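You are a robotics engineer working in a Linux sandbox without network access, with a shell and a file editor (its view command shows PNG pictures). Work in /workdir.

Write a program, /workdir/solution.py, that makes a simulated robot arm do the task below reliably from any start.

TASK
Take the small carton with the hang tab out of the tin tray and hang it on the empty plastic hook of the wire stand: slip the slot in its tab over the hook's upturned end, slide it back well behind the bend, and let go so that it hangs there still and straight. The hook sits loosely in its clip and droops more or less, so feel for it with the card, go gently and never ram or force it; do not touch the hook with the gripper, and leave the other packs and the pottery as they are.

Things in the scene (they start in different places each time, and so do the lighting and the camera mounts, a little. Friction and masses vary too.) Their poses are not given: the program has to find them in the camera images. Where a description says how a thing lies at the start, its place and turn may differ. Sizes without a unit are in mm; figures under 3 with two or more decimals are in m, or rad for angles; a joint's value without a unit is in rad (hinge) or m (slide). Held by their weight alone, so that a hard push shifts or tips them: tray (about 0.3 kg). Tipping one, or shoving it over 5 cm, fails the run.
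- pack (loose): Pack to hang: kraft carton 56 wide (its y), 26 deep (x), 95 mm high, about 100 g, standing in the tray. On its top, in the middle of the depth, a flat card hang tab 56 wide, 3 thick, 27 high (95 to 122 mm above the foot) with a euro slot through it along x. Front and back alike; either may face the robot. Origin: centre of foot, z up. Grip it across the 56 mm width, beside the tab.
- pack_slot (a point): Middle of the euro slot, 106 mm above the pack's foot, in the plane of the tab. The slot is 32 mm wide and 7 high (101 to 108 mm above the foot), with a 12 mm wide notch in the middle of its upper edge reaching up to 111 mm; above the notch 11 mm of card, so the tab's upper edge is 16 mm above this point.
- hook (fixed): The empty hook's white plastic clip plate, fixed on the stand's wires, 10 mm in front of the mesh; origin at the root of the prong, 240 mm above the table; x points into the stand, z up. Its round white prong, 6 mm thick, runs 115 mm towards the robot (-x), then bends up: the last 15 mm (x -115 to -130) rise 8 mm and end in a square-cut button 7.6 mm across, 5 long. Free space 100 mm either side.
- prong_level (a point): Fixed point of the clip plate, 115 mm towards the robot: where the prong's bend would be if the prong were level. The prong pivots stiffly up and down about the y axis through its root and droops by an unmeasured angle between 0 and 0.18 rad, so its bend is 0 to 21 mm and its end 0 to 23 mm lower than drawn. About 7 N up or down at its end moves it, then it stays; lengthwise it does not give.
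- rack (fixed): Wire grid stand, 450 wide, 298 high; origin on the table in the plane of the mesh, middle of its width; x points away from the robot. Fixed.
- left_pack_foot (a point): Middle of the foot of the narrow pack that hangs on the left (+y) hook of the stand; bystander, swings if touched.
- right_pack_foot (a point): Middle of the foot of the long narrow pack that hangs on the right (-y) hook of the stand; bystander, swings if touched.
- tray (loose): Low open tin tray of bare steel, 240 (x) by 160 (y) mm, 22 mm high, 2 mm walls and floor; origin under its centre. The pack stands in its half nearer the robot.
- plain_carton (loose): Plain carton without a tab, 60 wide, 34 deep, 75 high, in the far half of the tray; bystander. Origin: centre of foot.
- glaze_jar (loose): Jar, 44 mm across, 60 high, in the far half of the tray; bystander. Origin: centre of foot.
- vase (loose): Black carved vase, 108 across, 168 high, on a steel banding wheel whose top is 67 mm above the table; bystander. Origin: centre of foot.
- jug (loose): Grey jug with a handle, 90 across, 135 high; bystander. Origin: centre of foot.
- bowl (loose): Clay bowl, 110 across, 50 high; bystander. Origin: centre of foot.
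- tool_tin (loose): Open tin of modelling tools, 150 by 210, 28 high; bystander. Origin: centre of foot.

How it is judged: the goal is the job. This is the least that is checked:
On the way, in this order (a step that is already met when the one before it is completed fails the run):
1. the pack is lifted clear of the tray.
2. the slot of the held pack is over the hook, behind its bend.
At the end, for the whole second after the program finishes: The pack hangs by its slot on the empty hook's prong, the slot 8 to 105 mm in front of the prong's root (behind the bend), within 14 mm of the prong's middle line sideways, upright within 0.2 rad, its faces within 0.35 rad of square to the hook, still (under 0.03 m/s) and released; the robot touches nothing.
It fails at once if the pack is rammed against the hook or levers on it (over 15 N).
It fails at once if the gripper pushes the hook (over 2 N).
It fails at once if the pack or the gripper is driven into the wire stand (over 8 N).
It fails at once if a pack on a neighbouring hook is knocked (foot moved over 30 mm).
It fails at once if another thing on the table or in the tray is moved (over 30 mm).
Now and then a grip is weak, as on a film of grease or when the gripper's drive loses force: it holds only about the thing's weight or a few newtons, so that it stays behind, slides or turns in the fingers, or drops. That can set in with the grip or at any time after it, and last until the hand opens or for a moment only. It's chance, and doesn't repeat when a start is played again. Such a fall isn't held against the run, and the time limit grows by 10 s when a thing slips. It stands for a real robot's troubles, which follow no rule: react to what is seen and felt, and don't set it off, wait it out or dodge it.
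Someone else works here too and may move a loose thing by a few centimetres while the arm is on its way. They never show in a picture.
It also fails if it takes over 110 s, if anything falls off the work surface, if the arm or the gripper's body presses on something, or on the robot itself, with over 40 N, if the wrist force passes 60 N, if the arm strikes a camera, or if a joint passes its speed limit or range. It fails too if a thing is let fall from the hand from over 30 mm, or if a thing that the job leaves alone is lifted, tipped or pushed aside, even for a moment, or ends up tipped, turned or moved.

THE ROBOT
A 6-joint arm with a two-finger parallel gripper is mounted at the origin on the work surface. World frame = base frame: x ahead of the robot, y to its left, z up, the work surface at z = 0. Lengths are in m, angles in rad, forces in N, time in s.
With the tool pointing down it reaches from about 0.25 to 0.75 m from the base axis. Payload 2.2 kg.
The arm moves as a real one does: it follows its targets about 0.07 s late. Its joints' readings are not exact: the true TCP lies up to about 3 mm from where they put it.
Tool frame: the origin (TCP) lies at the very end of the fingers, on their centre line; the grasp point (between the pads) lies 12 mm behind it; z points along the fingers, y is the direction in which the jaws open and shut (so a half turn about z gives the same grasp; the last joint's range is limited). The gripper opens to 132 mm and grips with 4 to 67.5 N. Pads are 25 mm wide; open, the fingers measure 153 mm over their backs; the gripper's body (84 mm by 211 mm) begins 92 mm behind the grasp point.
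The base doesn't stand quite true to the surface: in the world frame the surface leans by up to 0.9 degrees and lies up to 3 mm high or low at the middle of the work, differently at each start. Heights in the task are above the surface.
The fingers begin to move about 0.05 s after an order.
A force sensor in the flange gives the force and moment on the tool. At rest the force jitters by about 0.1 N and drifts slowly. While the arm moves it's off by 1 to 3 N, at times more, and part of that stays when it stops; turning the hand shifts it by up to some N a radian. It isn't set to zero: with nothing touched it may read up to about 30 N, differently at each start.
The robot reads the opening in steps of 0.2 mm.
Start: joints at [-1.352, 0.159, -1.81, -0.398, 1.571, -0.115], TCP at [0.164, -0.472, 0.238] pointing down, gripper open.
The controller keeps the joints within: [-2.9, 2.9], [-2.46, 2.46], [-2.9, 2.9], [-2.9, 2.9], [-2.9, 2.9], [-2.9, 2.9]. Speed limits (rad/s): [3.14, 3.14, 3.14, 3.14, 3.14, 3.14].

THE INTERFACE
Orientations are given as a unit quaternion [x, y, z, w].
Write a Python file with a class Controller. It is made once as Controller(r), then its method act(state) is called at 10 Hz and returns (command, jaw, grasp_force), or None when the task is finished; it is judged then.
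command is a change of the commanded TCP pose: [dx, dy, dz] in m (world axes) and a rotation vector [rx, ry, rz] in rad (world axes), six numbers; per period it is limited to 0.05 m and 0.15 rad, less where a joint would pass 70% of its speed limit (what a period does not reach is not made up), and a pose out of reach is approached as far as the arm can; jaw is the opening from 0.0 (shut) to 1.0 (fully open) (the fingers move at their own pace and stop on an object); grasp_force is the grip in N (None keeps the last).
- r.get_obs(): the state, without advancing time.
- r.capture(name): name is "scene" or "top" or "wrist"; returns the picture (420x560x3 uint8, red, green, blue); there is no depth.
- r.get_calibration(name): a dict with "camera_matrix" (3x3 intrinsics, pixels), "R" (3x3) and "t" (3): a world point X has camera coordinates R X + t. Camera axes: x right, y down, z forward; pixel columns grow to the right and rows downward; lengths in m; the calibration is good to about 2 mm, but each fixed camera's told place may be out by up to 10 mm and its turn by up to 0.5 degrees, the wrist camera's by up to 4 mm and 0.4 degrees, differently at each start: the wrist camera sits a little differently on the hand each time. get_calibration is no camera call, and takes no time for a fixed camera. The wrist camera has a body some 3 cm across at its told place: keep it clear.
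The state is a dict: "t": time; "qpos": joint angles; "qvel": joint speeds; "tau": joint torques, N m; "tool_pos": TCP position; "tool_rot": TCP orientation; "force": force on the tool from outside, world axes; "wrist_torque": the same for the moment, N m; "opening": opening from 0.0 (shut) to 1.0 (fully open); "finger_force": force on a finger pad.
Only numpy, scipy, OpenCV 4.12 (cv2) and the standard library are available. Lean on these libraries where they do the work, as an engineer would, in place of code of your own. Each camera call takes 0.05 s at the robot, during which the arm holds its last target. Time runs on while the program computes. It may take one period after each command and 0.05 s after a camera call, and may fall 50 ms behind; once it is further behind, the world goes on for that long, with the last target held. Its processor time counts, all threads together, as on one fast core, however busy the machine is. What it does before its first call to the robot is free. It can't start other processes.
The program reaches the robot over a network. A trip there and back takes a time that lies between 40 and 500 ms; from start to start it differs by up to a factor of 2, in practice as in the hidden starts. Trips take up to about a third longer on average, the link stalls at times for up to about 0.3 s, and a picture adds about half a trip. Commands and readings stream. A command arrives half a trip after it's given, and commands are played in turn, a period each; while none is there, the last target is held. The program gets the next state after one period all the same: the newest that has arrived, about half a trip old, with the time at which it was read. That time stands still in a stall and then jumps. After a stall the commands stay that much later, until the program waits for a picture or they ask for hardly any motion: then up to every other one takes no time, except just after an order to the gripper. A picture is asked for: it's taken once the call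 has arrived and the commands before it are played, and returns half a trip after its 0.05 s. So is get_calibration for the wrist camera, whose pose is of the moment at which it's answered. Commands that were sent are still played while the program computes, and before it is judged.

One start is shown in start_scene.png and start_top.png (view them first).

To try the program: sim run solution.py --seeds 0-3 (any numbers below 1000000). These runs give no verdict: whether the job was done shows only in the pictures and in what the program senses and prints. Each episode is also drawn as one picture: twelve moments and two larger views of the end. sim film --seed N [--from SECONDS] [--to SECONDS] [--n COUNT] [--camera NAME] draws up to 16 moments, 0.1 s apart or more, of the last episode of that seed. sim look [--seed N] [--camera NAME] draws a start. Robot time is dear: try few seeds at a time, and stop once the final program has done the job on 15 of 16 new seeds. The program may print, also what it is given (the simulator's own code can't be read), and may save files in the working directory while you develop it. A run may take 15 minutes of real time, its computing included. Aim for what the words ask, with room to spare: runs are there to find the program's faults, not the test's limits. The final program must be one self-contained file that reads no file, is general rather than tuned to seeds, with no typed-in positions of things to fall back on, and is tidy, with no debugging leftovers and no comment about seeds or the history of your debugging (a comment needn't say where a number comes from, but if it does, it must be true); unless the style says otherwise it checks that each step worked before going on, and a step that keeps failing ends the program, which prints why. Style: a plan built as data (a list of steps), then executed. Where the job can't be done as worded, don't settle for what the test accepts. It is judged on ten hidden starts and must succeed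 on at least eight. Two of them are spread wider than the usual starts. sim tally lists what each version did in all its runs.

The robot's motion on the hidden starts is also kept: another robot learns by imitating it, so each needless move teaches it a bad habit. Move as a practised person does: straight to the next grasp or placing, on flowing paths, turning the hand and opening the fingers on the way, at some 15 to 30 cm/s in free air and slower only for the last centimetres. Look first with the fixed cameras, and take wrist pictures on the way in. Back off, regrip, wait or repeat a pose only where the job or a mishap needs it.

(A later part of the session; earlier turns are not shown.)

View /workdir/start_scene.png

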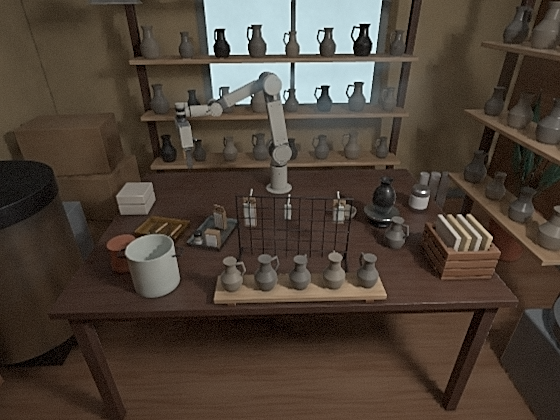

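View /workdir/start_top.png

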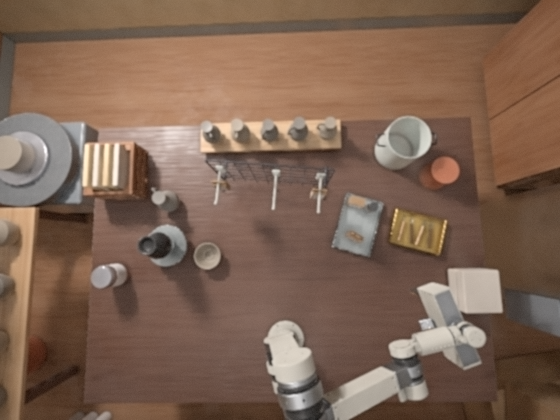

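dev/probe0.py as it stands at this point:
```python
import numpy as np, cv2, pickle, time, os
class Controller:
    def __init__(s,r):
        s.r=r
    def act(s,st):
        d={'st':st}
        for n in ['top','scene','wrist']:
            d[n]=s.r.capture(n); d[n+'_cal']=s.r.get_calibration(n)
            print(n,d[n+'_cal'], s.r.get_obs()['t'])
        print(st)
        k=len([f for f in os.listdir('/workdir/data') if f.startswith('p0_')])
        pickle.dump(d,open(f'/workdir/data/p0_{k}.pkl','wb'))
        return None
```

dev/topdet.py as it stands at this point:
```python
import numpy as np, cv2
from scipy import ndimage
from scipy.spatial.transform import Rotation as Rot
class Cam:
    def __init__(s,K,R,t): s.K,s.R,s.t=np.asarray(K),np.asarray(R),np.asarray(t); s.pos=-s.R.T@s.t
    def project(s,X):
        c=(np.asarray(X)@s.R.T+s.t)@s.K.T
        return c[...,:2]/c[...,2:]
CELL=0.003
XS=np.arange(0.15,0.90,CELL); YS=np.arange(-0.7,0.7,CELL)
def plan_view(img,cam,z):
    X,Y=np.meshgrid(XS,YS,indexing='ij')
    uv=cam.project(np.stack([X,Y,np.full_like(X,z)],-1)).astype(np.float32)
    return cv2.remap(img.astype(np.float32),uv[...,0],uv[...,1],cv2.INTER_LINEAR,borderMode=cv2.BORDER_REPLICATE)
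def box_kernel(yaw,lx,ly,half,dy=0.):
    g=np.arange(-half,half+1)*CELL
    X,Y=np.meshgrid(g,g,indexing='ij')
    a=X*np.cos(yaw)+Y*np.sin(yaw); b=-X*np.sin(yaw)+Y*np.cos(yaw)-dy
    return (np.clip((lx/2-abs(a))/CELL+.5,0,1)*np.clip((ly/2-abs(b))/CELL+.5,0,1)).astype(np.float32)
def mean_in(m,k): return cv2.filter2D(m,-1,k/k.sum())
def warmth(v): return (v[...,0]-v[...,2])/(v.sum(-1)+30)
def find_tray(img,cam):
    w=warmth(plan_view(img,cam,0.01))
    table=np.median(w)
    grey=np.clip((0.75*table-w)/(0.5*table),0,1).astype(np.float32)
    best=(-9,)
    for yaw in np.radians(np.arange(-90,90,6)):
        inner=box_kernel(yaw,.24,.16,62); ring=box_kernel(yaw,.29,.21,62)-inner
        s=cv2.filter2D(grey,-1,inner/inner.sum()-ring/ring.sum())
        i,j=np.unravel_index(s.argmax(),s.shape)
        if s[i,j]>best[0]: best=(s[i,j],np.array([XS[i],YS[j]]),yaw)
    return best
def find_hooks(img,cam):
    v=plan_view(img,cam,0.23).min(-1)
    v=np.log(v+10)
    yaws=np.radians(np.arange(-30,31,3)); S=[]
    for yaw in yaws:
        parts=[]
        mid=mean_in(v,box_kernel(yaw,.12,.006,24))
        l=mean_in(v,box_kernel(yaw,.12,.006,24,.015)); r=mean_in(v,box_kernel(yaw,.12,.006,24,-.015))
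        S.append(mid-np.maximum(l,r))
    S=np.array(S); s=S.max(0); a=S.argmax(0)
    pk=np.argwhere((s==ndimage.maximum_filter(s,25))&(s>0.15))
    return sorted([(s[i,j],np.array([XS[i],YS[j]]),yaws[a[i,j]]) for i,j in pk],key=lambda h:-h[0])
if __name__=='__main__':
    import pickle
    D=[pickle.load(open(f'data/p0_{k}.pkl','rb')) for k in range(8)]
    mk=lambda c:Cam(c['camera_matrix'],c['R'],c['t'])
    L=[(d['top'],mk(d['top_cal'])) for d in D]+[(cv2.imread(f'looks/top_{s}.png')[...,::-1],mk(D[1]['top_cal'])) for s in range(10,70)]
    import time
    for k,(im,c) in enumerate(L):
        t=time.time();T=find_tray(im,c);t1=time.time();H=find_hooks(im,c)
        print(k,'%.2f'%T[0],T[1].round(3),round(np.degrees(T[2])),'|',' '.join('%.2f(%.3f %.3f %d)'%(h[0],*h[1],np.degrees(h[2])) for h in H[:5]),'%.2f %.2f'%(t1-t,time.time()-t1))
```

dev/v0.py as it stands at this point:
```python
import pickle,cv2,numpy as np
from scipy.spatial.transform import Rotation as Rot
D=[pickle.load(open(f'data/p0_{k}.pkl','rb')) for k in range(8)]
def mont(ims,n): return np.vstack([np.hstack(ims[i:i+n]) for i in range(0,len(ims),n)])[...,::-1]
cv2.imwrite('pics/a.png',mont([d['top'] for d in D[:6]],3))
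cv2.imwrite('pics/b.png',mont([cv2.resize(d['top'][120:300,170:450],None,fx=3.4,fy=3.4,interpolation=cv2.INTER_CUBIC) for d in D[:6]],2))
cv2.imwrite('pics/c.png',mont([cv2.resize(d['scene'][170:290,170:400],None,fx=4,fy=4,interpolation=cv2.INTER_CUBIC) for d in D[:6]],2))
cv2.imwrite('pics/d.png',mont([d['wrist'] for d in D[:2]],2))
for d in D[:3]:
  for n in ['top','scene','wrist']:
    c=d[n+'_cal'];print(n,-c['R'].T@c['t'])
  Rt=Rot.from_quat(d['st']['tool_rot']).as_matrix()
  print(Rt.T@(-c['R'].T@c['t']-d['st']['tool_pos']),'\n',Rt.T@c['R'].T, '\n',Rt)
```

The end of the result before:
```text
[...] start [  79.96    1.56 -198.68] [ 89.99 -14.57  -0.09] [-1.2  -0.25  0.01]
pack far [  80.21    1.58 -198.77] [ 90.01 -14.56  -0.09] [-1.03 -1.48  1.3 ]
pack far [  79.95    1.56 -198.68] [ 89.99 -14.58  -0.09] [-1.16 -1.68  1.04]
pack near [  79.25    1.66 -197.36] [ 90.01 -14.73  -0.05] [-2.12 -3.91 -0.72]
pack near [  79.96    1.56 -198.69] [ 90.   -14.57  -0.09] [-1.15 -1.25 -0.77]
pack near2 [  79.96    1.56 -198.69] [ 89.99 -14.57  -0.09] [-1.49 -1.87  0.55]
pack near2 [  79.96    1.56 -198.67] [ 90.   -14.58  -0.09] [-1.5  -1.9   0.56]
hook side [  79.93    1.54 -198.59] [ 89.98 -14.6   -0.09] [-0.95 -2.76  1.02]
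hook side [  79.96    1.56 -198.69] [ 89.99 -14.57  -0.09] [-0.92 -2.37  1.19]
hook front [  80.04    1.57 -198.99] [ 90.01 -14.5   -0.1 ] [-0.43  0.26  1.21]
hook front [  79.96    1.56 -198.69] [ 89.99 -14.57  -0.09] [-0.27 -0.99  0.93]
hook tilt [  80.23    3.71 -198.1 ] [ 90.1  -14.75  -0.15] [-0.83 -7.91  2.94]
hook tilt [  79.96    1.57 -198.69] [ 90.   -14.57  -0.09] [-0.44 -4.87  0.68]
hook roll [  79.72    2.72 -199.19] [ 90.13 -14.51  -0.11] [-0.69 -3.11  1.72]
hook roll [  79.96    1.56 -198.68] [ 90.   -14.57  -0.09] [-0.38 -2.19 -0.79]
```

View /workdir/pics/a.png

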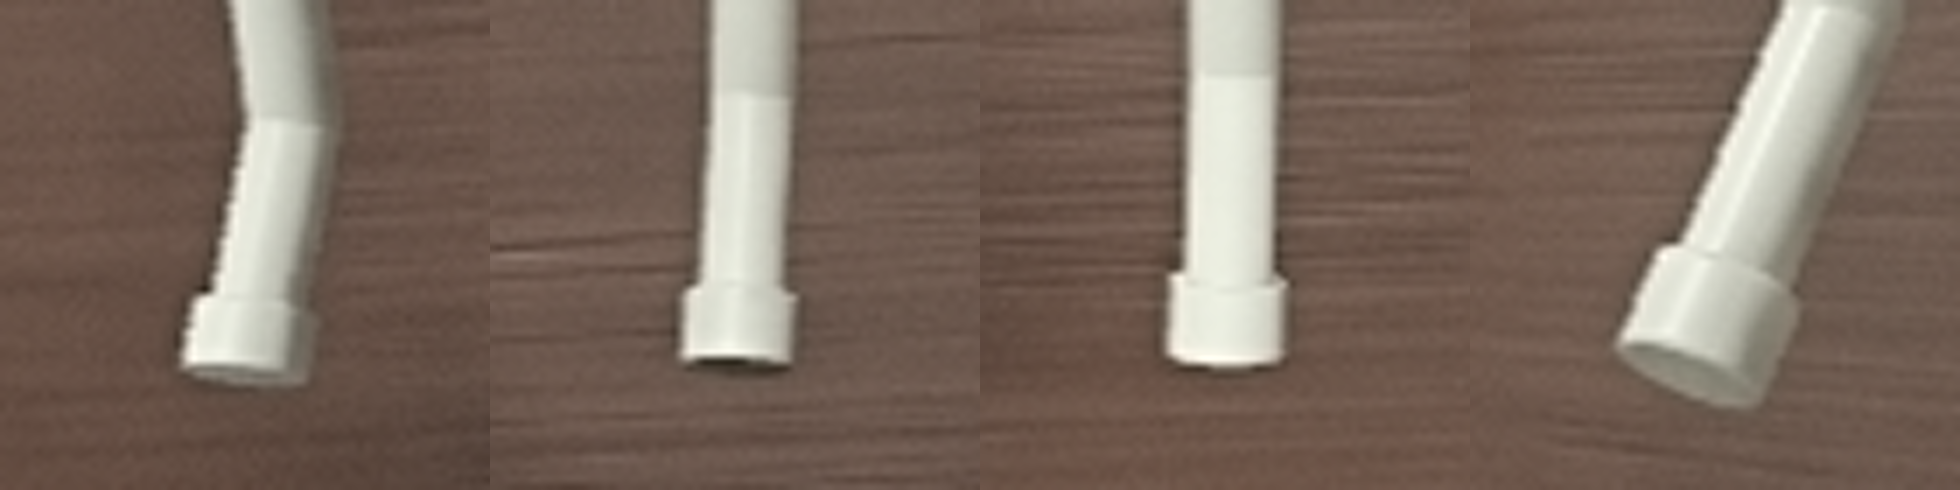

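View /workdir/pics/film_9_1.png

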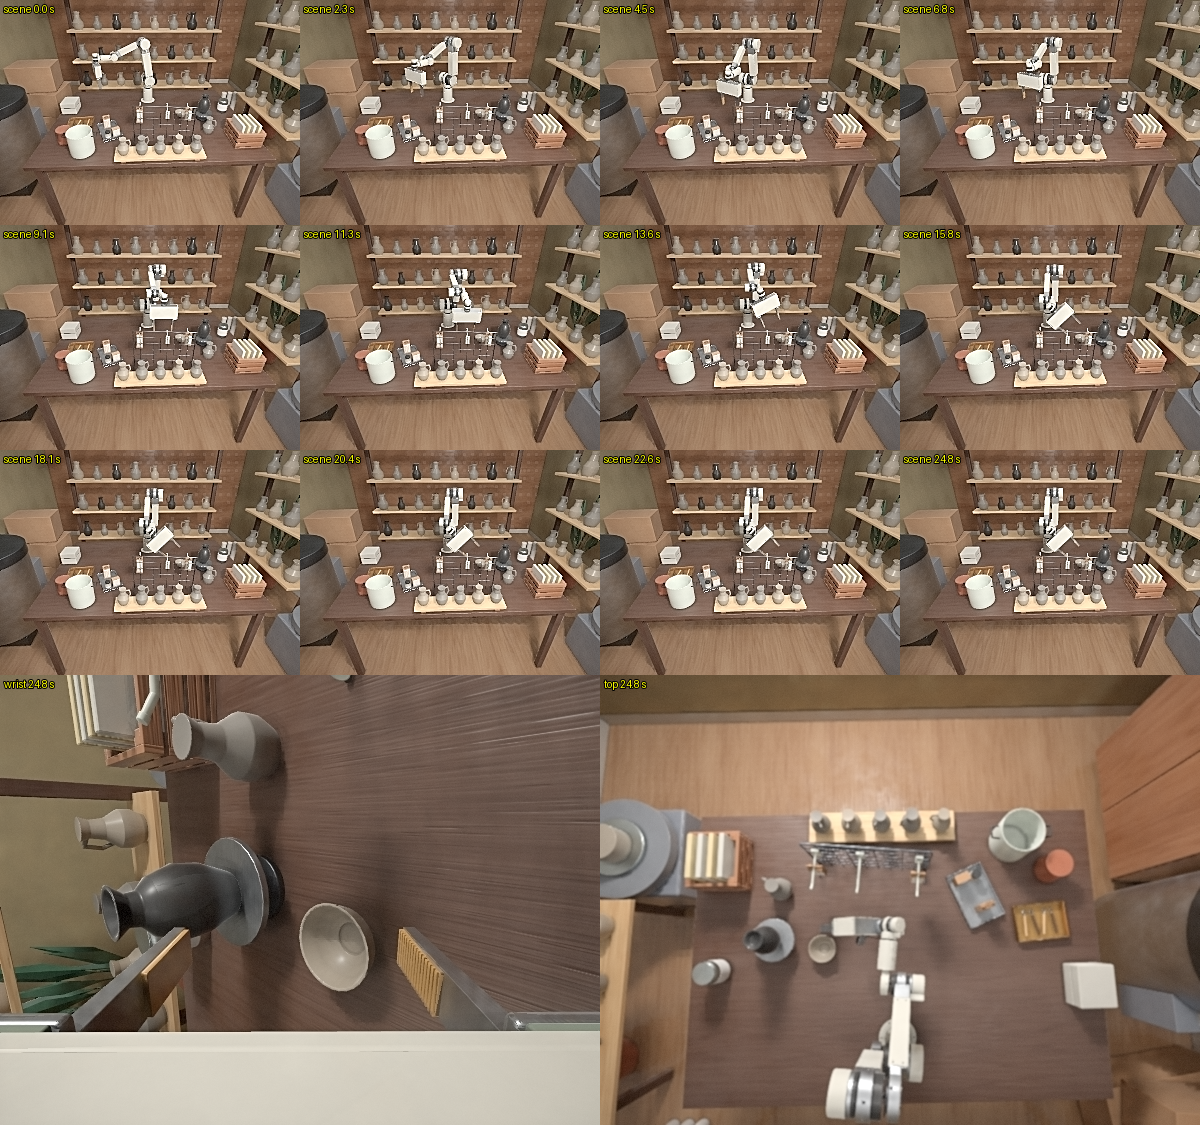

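```bash
cd /workdir; cat > dev/head.py <<'E'
import itertools

import cv2
import numpy as np
from scipy import ndimage, optimize
from scipy.spatial.transform import Rotation as Rot


class Failure(Exception):
    """A step did not work."""


class Camera:
    def __init__(self, K, R, t):
        self.K, self.R, self.t = np.asarray(K), np.asarray(R), np.asarray(t)
        self.pos = -self.R.T @ self.t

    def project(self, points):
        c = (np.asarray(points) @ self.R.T + self.t) @ self.K.T
        return c[..., :2] / c[..., 2:]


CELL = 0.004
GRID_X, GRID_Y = np.arange(0.2, 0.88, CELL), np.arange(-0.66, 0.66, CELL)
GRID = np.stack(np.meshgrid(GRID_X, GRID_Y, indexing="ij"), -1)


def heading(yaw):
    return np.array([np.cos(yaw), np.sin(yaw)]), np.array([-np.sin(yaw), np.cos(yaw)])


def plan_view(image, camera, height):
    uv = camera.project(np.dstack([GRID, np.full(GRID.shape[:2], height)])).astype(np.float32)
    return cv2.remap(image.astype(np.float32), uv, None, cv2.INTER_LINEAR, borderMode=cv2.BORDER_REPLICATE)


def rectangle(offsets, yaw, length, width, aside=0.0):
    along, across = heading(yaw)
    inside_x = np.clip((length / 2 - abs(offsets @ along)) / CELL + 0.5, 0, 1)
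    inside_y = np.clip((width / 2 - abs(offsets @ across - aside)) / CELL + 0.5, 0, 1)
    return (inside_x * inside_y).astype(np.float32)


def kernel_offsets(reach):
    steps = np.arange(-round(reach / CELL), round(reach / CELL) + 1) * CELL
    return np.stack(np.meshgrid(steps, steps, indexing="ij"), -1)


def mean_over(view, kernel):
    return cv2.filter2D(view, -1, kernel / kernel.sum(), borderType=cv2.BORDER_REPLICATE)


def warmth(view):
    return (view[..., 0] - view[..., 2]) / (view.sum(-1) + 30)


def best_rectangle(view, yaws, length, width, rim, allowed=1.0):
    offsets = kernel_offsets(np.hypot(length, width) / 2 + 1.5 * rim)
    scores = []
    for yaw in yaws:
        inner = rectangle(offsets, yaw, length, width)
        ring = rectangle(offsets, yaw, length + 2 * rim, width + 2 * rim) - inner
        scores.append(cv2.filter2D(view, -1, inner / inner.sum() - ring / ring.sum(), borderType=cv2.BORDER_REPLICATE) * allowed)
    k, i, j = np.unravel_index(np.argmax(scores), np.shape(scores))
    return scores[k][i, j], GRID[i, j], yaws[k]


def find_pack_from_above(image, camera):
    floor = warmth(plan_view(image, camera, 0.01))
    table = np.median(floor)
    grey = np.clip((0.75 * table - floor) / (0.5 * table), 0, 1)
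    radius = np.linalg.norm(GRID, axis=-1)
    allowed = (radius > 0.35) & (radius < 0.78)
    score, tray, tray_yaw = best_rectangle(grey, np.radians(np.arange(-90, 90, 6)), 0.24, 0.16, 0.025, allowed)
    along, _ = heading(tray_yaw)
    near = tray - 0.05 * along * np.sign(along @ tray)
    kraft = np.clip(warmth(plan_view(image, camera, 0.08)) / table, 0, 1.2)
    s2, pack, yaw = best_rectangle(kraft, np.radians(np.arange(-90, 90, 6)), 0.028, 0.064, 0.012, rectangle(GRID - near, tray_yaw, 0.11, 0.13))
    return score, tray, tray_yaw, s2, pack, yaw


def find_hook_from_above(image, camera):
    white = np.log(plan_view(image, camera, 0.23).min(-1) + 10)
    offsets = kernel_offsets(0.07)
    yaws = np.radians(np.arange(-30, 31, 3))
    bars = []
    for yaw in yaws:
        left, middle, right = (mean_over(white, rectangle(offsets, yaw, 0.13, 0.006, aside)) for aside in (0.015, 0, -0.015))
        bars.append(middle - np.maximum(left, right))
    strength, turn = np.max(bars, 0), yaws[np.argmax(bars, 0)]
    peaks = (strength == ndimage.maximum_filter(strength, 19)) & (strength > 0.1)
    found = sorted(zip(strength[peaks], GRID[peaks], turn[peaks]), key=lambda bar: bar[1][1])
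    rows = []
    for right, middle, left in itertools.combinations(found, 3):
        along, across = heading(middle[2])
        to_left, to_right = left[1] - middle[1], right[1] - middle[1]
        if (min(to_left @ across, -to_right @ across) > 0.1 and 0.3 < (to_left - to_right) @ across < 0.45
                and max(abs(to_left @ along), abs(to_right @ along)) < 0.05):
            rows.append((left[0] + 2 * middle[0] + right[0], middle[1], middle[2]))
    if not rows:
        raise Failure("no row of three hooks")
    rows.sort(key=lambda row: -row[0])
    return rows
E
cat > dev/t_top.py <<'E'
exec(open('dev/head.py').read())
import pickle,time
D=[pickle.load(open(f'data/p0_{k}.pkl','rb')) for k in range(8)]
mk=lambda c:Camera(c['camera_matrix'],c['R'],c['t'])
L=[(d['top'],mk(d['top_cal'])) for d in D]+[(np.ascontiguousarray(cv2.imread(f'looks/top_{s}.png')[...,::-1]),mk(D[1]['top_cal'])) for s in range(10,70)]
out=[]
for k,(im,c) in enumerate(L):
    t=time.time();T=find_pack_from_above(im,c);t1=time.time();H=find_hook_from_above(im,c)
    print(k,'%.2f %.2f'%(T[0],T[3]),T[4].round(3),round(np.degrees(T[2])),round(np.degrees(T[5])),'|',' '.join('%.2f(%.3f %.3f %d)'%(h[0],*h[1],np.degrees(h[2])) for h in H[:3]),'%.2f %.2f'%(t1-t,time.time()-t1))
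    v=im.copy()
    a,b=heading(T[5]);P=c.project([[*(T[4]+s*b*.028),.08] for s in (-1,1)]).round().astype(int);cv2.line(v,P[0],P[1],(255,0,0))
    a,b=heading(H[0][2]);P=c.project([[*(H[0][1]+s*a*.065),.23] for s in (-1,1)]).round().astype(int);cv2.line(v,P[0],P[1],(0,0,255))
    out.append(v[140:280,190:420])
cv2.imwrite('pics/a.png',np.vstack([np.hstack(out[i:i+8]) for i in range(0,64,8)])[...,::-1])
E
python3 dev/t_top.py
```

View /workdir/pics/a.png

```text
0 0.69 0.67 [ 0.508 -0.348] 24 24 | 2.07(0.628 0.136 -3) 1.82(0.596 -0.072 -6) 0.75(0.752 -0.204 3) 0.16 0.17
1 0.69 0.51 [ 0.452 -0.196] -18 -36 | 2.70(0.628 0.120 -3) 1.77(0.644 0.324 -3) 0.50(0.876 0.048 -12) 0.15 0.17
2 0.72 0.48 [ 0.504 -0.308] 18 0 | 2.75(0.624 0.040 3) 2.08(0.624 0.280 3) 1.32(0.624 0.416 -21) 0.15 0.17
3 0.73 0.53 [ 0.496 -0.324] -12 0 | 2.89(0.596 0.180 -3) 2.25(0.596 0.180 -3) 0.56(0.876 -0.072 -3) 0.15 0.18
4 0.73 0.49 [ 0.452 -0.188] -12 -36 | 2.21(0.596 0.184 3) 1.63(0.460 -0.396 -21) 1.41(0.520 -0.220 -18) 0.15 0.17
5 0.76 0.53 [ 0.5 -0.2] 0 -18 | 2.43(0.604 0.192 -6) 2.06(0.592 -0.012 -6) 0.88(0.732 0.516 9) 0.15 0.16
6 0.77 0.46 [ 0.46  -0.168] 6 18 | 2.76(0.608 0.252 3) 0.15 0.17
7 0.67 0.52 [ 0.464 -0.372] -6 -12 | 2.20(0.568 0.036 6) 1.71(0.568 0.212 6) 1.70(0.568 0.212 6) 0.16 0.17
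8 0.70 0.62 [ 0.512 -0.232] -24 0 | 2.63(0.632 0.172 -6) 0.16 0.16
9 0.67 0.55 [ 0.512 -0.296] -6 -24 | 2.39(0.624 0.096 6) 1.24(0.580 -0.332 -29) 0.61(0.776 -0.412 -9) 0.15 0.17
10 0.64 0.62 [ 0.4   -0.344] -6 -18 | 2.21(0.528 0.244 -6) 0.68(0.780 -0.392 -21) 0.15 0.17
11 0.70 0.50 [ 0.524 -0.272] 6 -18 | 2.32(0.632 0.092 6) 1.50(0.608 0.304 6) 1.28(0.636 0.452 -18) 0.15 0.17
12 0.61 0.58 [ 0.456 -0.348] 0 12 | 2.38(0.628 0.152 9) 1.87(0.612 0.348 9) 0.58(0.796 -0.404 -14) 0.15 0.17
13 0.69 0.49 [ 0.476 -0.328] 0 0 | 1.84(0.648 0.168 0) 0.47(0.772 -0.424 -3) 0.15 0.17
14 0.63 0.45 [ 0.488 -0.396] -18 0 | 2.07(0.608 0.168 0) 0.60(0.768 -0.420 3) 0.15 0.18
15 0.66 0.50 [ 0.492 -0.352] 6 12 | 2.05(0.596 0.088 -9) 1.74(0.596 0.088 -9) 1.61(0.648 0.308 -9) 0.15 0.17
16 0.64 0.57 [ 0.548 -0.356] -24 -18 | 2.24(0.648 0.044 3) 1.51(0.648 0.268 3) 0.56(0.812 0.272 3) 0.15 0.17
17 0.74 0.52 [ 0.48  -0.212] -30 -30 | 2.67(0.612 0.076 3) 1.77(0.604 0.312 3) 0.67(0.448 -0.440 12) 0.15 0.16
18 0.60 0.53 [ 0.472 -0.384] 12 24 | 2.97(0.608 0.148 0) 0.15 0.17
19 0.75 0.44 [ 0.48  -0.268] -12 -24 | 2.58(0.592 0.208 12) 0.45(0.872 -0.052 -3) 0.16 0.18
20 0.56 0.29 [0.424 0.476] -78 -18 | 2.29(0.600 0.008 -3) 1.82(0.600 0.212 -3) 1.18(0.664 0.512 -9) 0.16 0.17
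21 0.66 0.52 [ 0.532 -0.368] 6 0 | 2.51(0.636 0.148 3) 1.96(0.648 0.384 0) 0.15 0.18
22 0.65 0.48 [ 0.424 -0.376] 18 0 | 3.15(0.632 0.076 -3) 0.15 0.18
23 0.67 0.46 [ 0.548 -0.32 ] 6 24 | 2.01(0.648 0.148 -3) 1.78(0.648 -0.024 -3) 1.54(0.656 0.348 -3) 0.15 0.17
24 0.65 0.65 [ 0.488 -0.328] 12 0 | 2.65(0.604 0.112 -3) 2.10(0.600 -0.052 -3) 2.10(0.632 0.324 -3) 0.15 0.17
25 0.69 0.54 [ 0.524 -0.256] -18 -30 | 2.45(0.624 0.128 6) 0.15 0.17
26 0.63 0.53 [ 0.476 -0.368] 0 18 | 2.54(0.632 0.160 3) 2.22(0.596 0.380 3) 2.21(0.596 0.380 3) 0.16 0.17
27 0.51 0.56 [ 0.48  -0.424] -48 6 | 2.40(0.588 0.200 -3) 1.93(0.608 0.344 -6) 0.49(0.784 -0.432 3) 0.15 0.17
28 0.64 0.51 [ 0.408 -0.24 ] 18 0 | 2.33(0.576 0.036 3) 0.60(0.804 -0.396 -27) 0.56(0.804 -0.396 -27) 0.15 0.17
29 0.75 0.38 [ 0.5   -0.284] -6 -18 | 2.67(0.612 0.216 -9) 2.33(0.632 0.364 -9) 2.23(0.612 0.216 -9) 0.15 0.17
30 0.67 0.56 [ 0.456 -0.208] 24 30 | 2.45(0.624 0.196 -3) 2.17(0.648 0.376 -6) 1.93(0.648 0.376 -6) 0.15 0.17
31 0.60 0.49 [ 0.528 -0.372] 0 0 | 2.76(0.644 0.184 3) 2.32(0.652 0.388 0) 2.31(0.652 0.388 0) 0.15 0.17
32 0.68 0.55 [ 0.404 -0.296] 0 18 | 2.46(0.576 0.004 -3) 1.94(0.588 0.232 -3) 0.58(0.868 -0.080 -6) 0.15 0.16
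33 0.66 0.45 [ 0.388 -0.268] 6 18 | 2.51(0.568 0.012 3) 1.89(0.560 0.184 3) 0.56(0.788 -0.416 -9) 0.15 0.17
34 0.70 0.44 [ 0.4   -0.212] 6 24 | 2.61(0.560 0.200 -3) 2.23(0.540 -0.032 -3) 1.77(0.564 0.352 -3) 0.15 0.17
35 0.68 0.43 [ 0.504 -0.272] 6 -6 | 2.43(0.612 0.184 -6) 2.39(0.640 0.372 -6) 2.07(0.640 0.372 -6) 0.15 0.16
36 0.64 0.46 [ 0.496 -0.392] 0 0 | 2.28(0.644 -0.012 -6) 1.92(0.628 -0.204 -6) 1.08(0.592 -0.380 -27) 0.15 0.17
37 0.70 0.47 [ 0.528 -0.304] 0 0 | 2.96(0.624 0.184 6) 2.07(0.628 0.336 6) 0.95(0.740 0.524 9) 0.15 0.17
38 0.74 0.42 [ 0.52  -0.268] -24 -30 | 2.52(0.612 0.036 6) 0.15 0.16
39 0.57 0.57 [ 0.576 -0.356] 18 24 | 2.71(0.668 0.096 6) 0.98(0.836 0.184 -29) 0.14 0.16
40 0.69 0.52 [ 0.46  -0.216] 18 30 | 2.12(0.628 0.176 6) 1.51(0.532 -0.408 -18) 0.94(0.448 0.400 29) 0.14 0.16
41 0.61 0.52 [ 0.508 -0.336] 18 12 | 2.54(0.624 0.092 6) 1.73(0.604 0.284 6) 0.51(0.784 -0.420 -6) 0.14 0.17
42 0.71 0.45 [ 0.428 -0.256] 48 36 | 2.80(0.576 0.140 3) 0.15 0.17
43 0.65 0.45 [ 0.532 -0.368] -18 -12 | 2.21(0.632 0.068 3) 1.59(0.616 0.304 3) 1.13(0.628 0.432 -21) 0.15 0.16
44 0.65 0.51 [ 0.536 -0.364] -12 0 | 2.57(0.660 0.060 0) 1.78(0.668 0.276 0) 0.15 0.16
45 0.60 0.62 [ 0.476 -0.344] -18 0 | 2.61(0.620 0.160 9) 1.90(0.604 0.340 9) 0.14 0.17
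46 0.60 0.56 [ 0.496 -0.304] 24 24 | 2.79(0.636 0.072 3) 1.35(0.692 0.508 -12) 0.97(0.584 -0.220 -29) 0.15 0.16
47 0.64 0.38 [ 0.504 -0.38 ] 0 18 | 2.64(0.616 0.100 6) 2.00(0.604 0.252 6) 0.64(0.780 -0.416 -3) 0.14 0.16
48 0.59 0.44 [ 0.476 -0.268] 6 12 | 2.88(0.624 0.264 -6) 2.31(0.624 0.264 -6) 0.15 0.17
49 0.62 0.54 [ 0.5   -0.296] 18 30 | 2.35(0.616 0.224 9) 0.59(0.876 -0.080 -3) 0.15 0.17
50 0.65 0.57 [ 0.5   -0.184] -12 -30 | 2.56(0.612 0.160 6) 2.00(0.604 0.352 6) 0.63(0.860 -0.060 -6) 0.14 0.16
51 0.67 0.61 [ 0.476 -0.272] 12 18 | 2.92(0.644 0.160 -3) 2.30(0.664 0.364 -6) 0.15 0.17
52 0.64 0.48 [ 0.508 -0.356] 12 0 | 2.71(0.608 0.172 -3) 2.02(0.616 0.344 -3) 0.15 0.16
53 0.62 0.59 [ 0.488 -0.356] -18 0 | 2.17(0.652 0.196 9) 0.57(0.788 -0.404 -9) 0.14 0.16
54 0.63 0.59 [ 0.536 -0.344] 6 0 | 2.59(0.648 0.148 0) 1.72(0.648 0.352 -3) 0.54(0.788 -0.396 3) 0.15 0.17
55 0.58 0.57 [ 0.48 -0.36] 0 12 | 2.85(0.588 0.156 3) 0.63(0.780 -0.424 -3) 0.59(0.780 -0.424 -3) 0.15 0.16
56 0.67 0.58 [ 0.448 -0.328] 6 -6 | 1.64(0.576 0.208 0) 0.54(0.768 -0.248 -3) 0.14 0.16
57 0.61 0.50 [ 0.448 -0.312] 6 24 | 2.77(0.596 0.208 -3) 1.01(0.440 0.252 27) 0.15 0.16
58 0.67 0.61 [ 0.472 -0.236] 18 36 | 2.29(0.612 0.180 0) 1.88(0.612 0.180 0) 0.15 0.16
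59 0.63 0.56 [ 0.384 -0.264] 6 30 | 2.52(0.596 0.240 -9) 2.20(0.616 0.384 -9) 2.06(0.596 0.240 -9) 0.14 0.16
60 0.67 0.45 [ 0.536 -0.256] 18 36 | 2.65(0.636 0.172 9) 0.15 0.17
61 0.65 0.52 [ 0.468 -0.28 ] -6 -12 | 2.27(0.600 0.128 6) 0.41(0.776 -0.396 3) 0.15 0.16
62 0.61 0.43 [ 0.484 -0.256] 24 36 | 2.06(0.600 0.128 6) 1.55(0.596 0.316 6) 1.49(0.596 0.316 6) 0.14 0.16
63 0.63 0.43 [ 0.44  -0.212] -12 -30 | 2.97(0.564 0.144 6) 1.94(0.588 -0.052 6) 0.15 0.16
64 0.62 0.63 [ 0.524 -0.296] -6 0 | 2.32(0.636 0.076 0) 1.57(0.640 0.296 0) 1.06(0.704 0.544 0) 0.14 0.16
65 0.65 0.53 [ 0.456 -0.22 ] 6 0 | 2.43(0.608 0.244 -3) 0.61(0.876 -0.064 -9) 0.57(0.856 0.052 3) 0.14 0.16
66 0.62 0.54 [ 0.496 -0.252] 18 18 | 2.84(0.612 0.120 6) 2.21(0.612 -0.044 3) 2.13(0.596 0.332 3) 0.15 0.16
67 0.66 0.51 [ 0.512 -0.236] 36 30 | 2.28(0.660 0.088 3) 1.16(0.776 0.288 3) 1.10(0.652 -0.168 -29) 0.15 0.16
```

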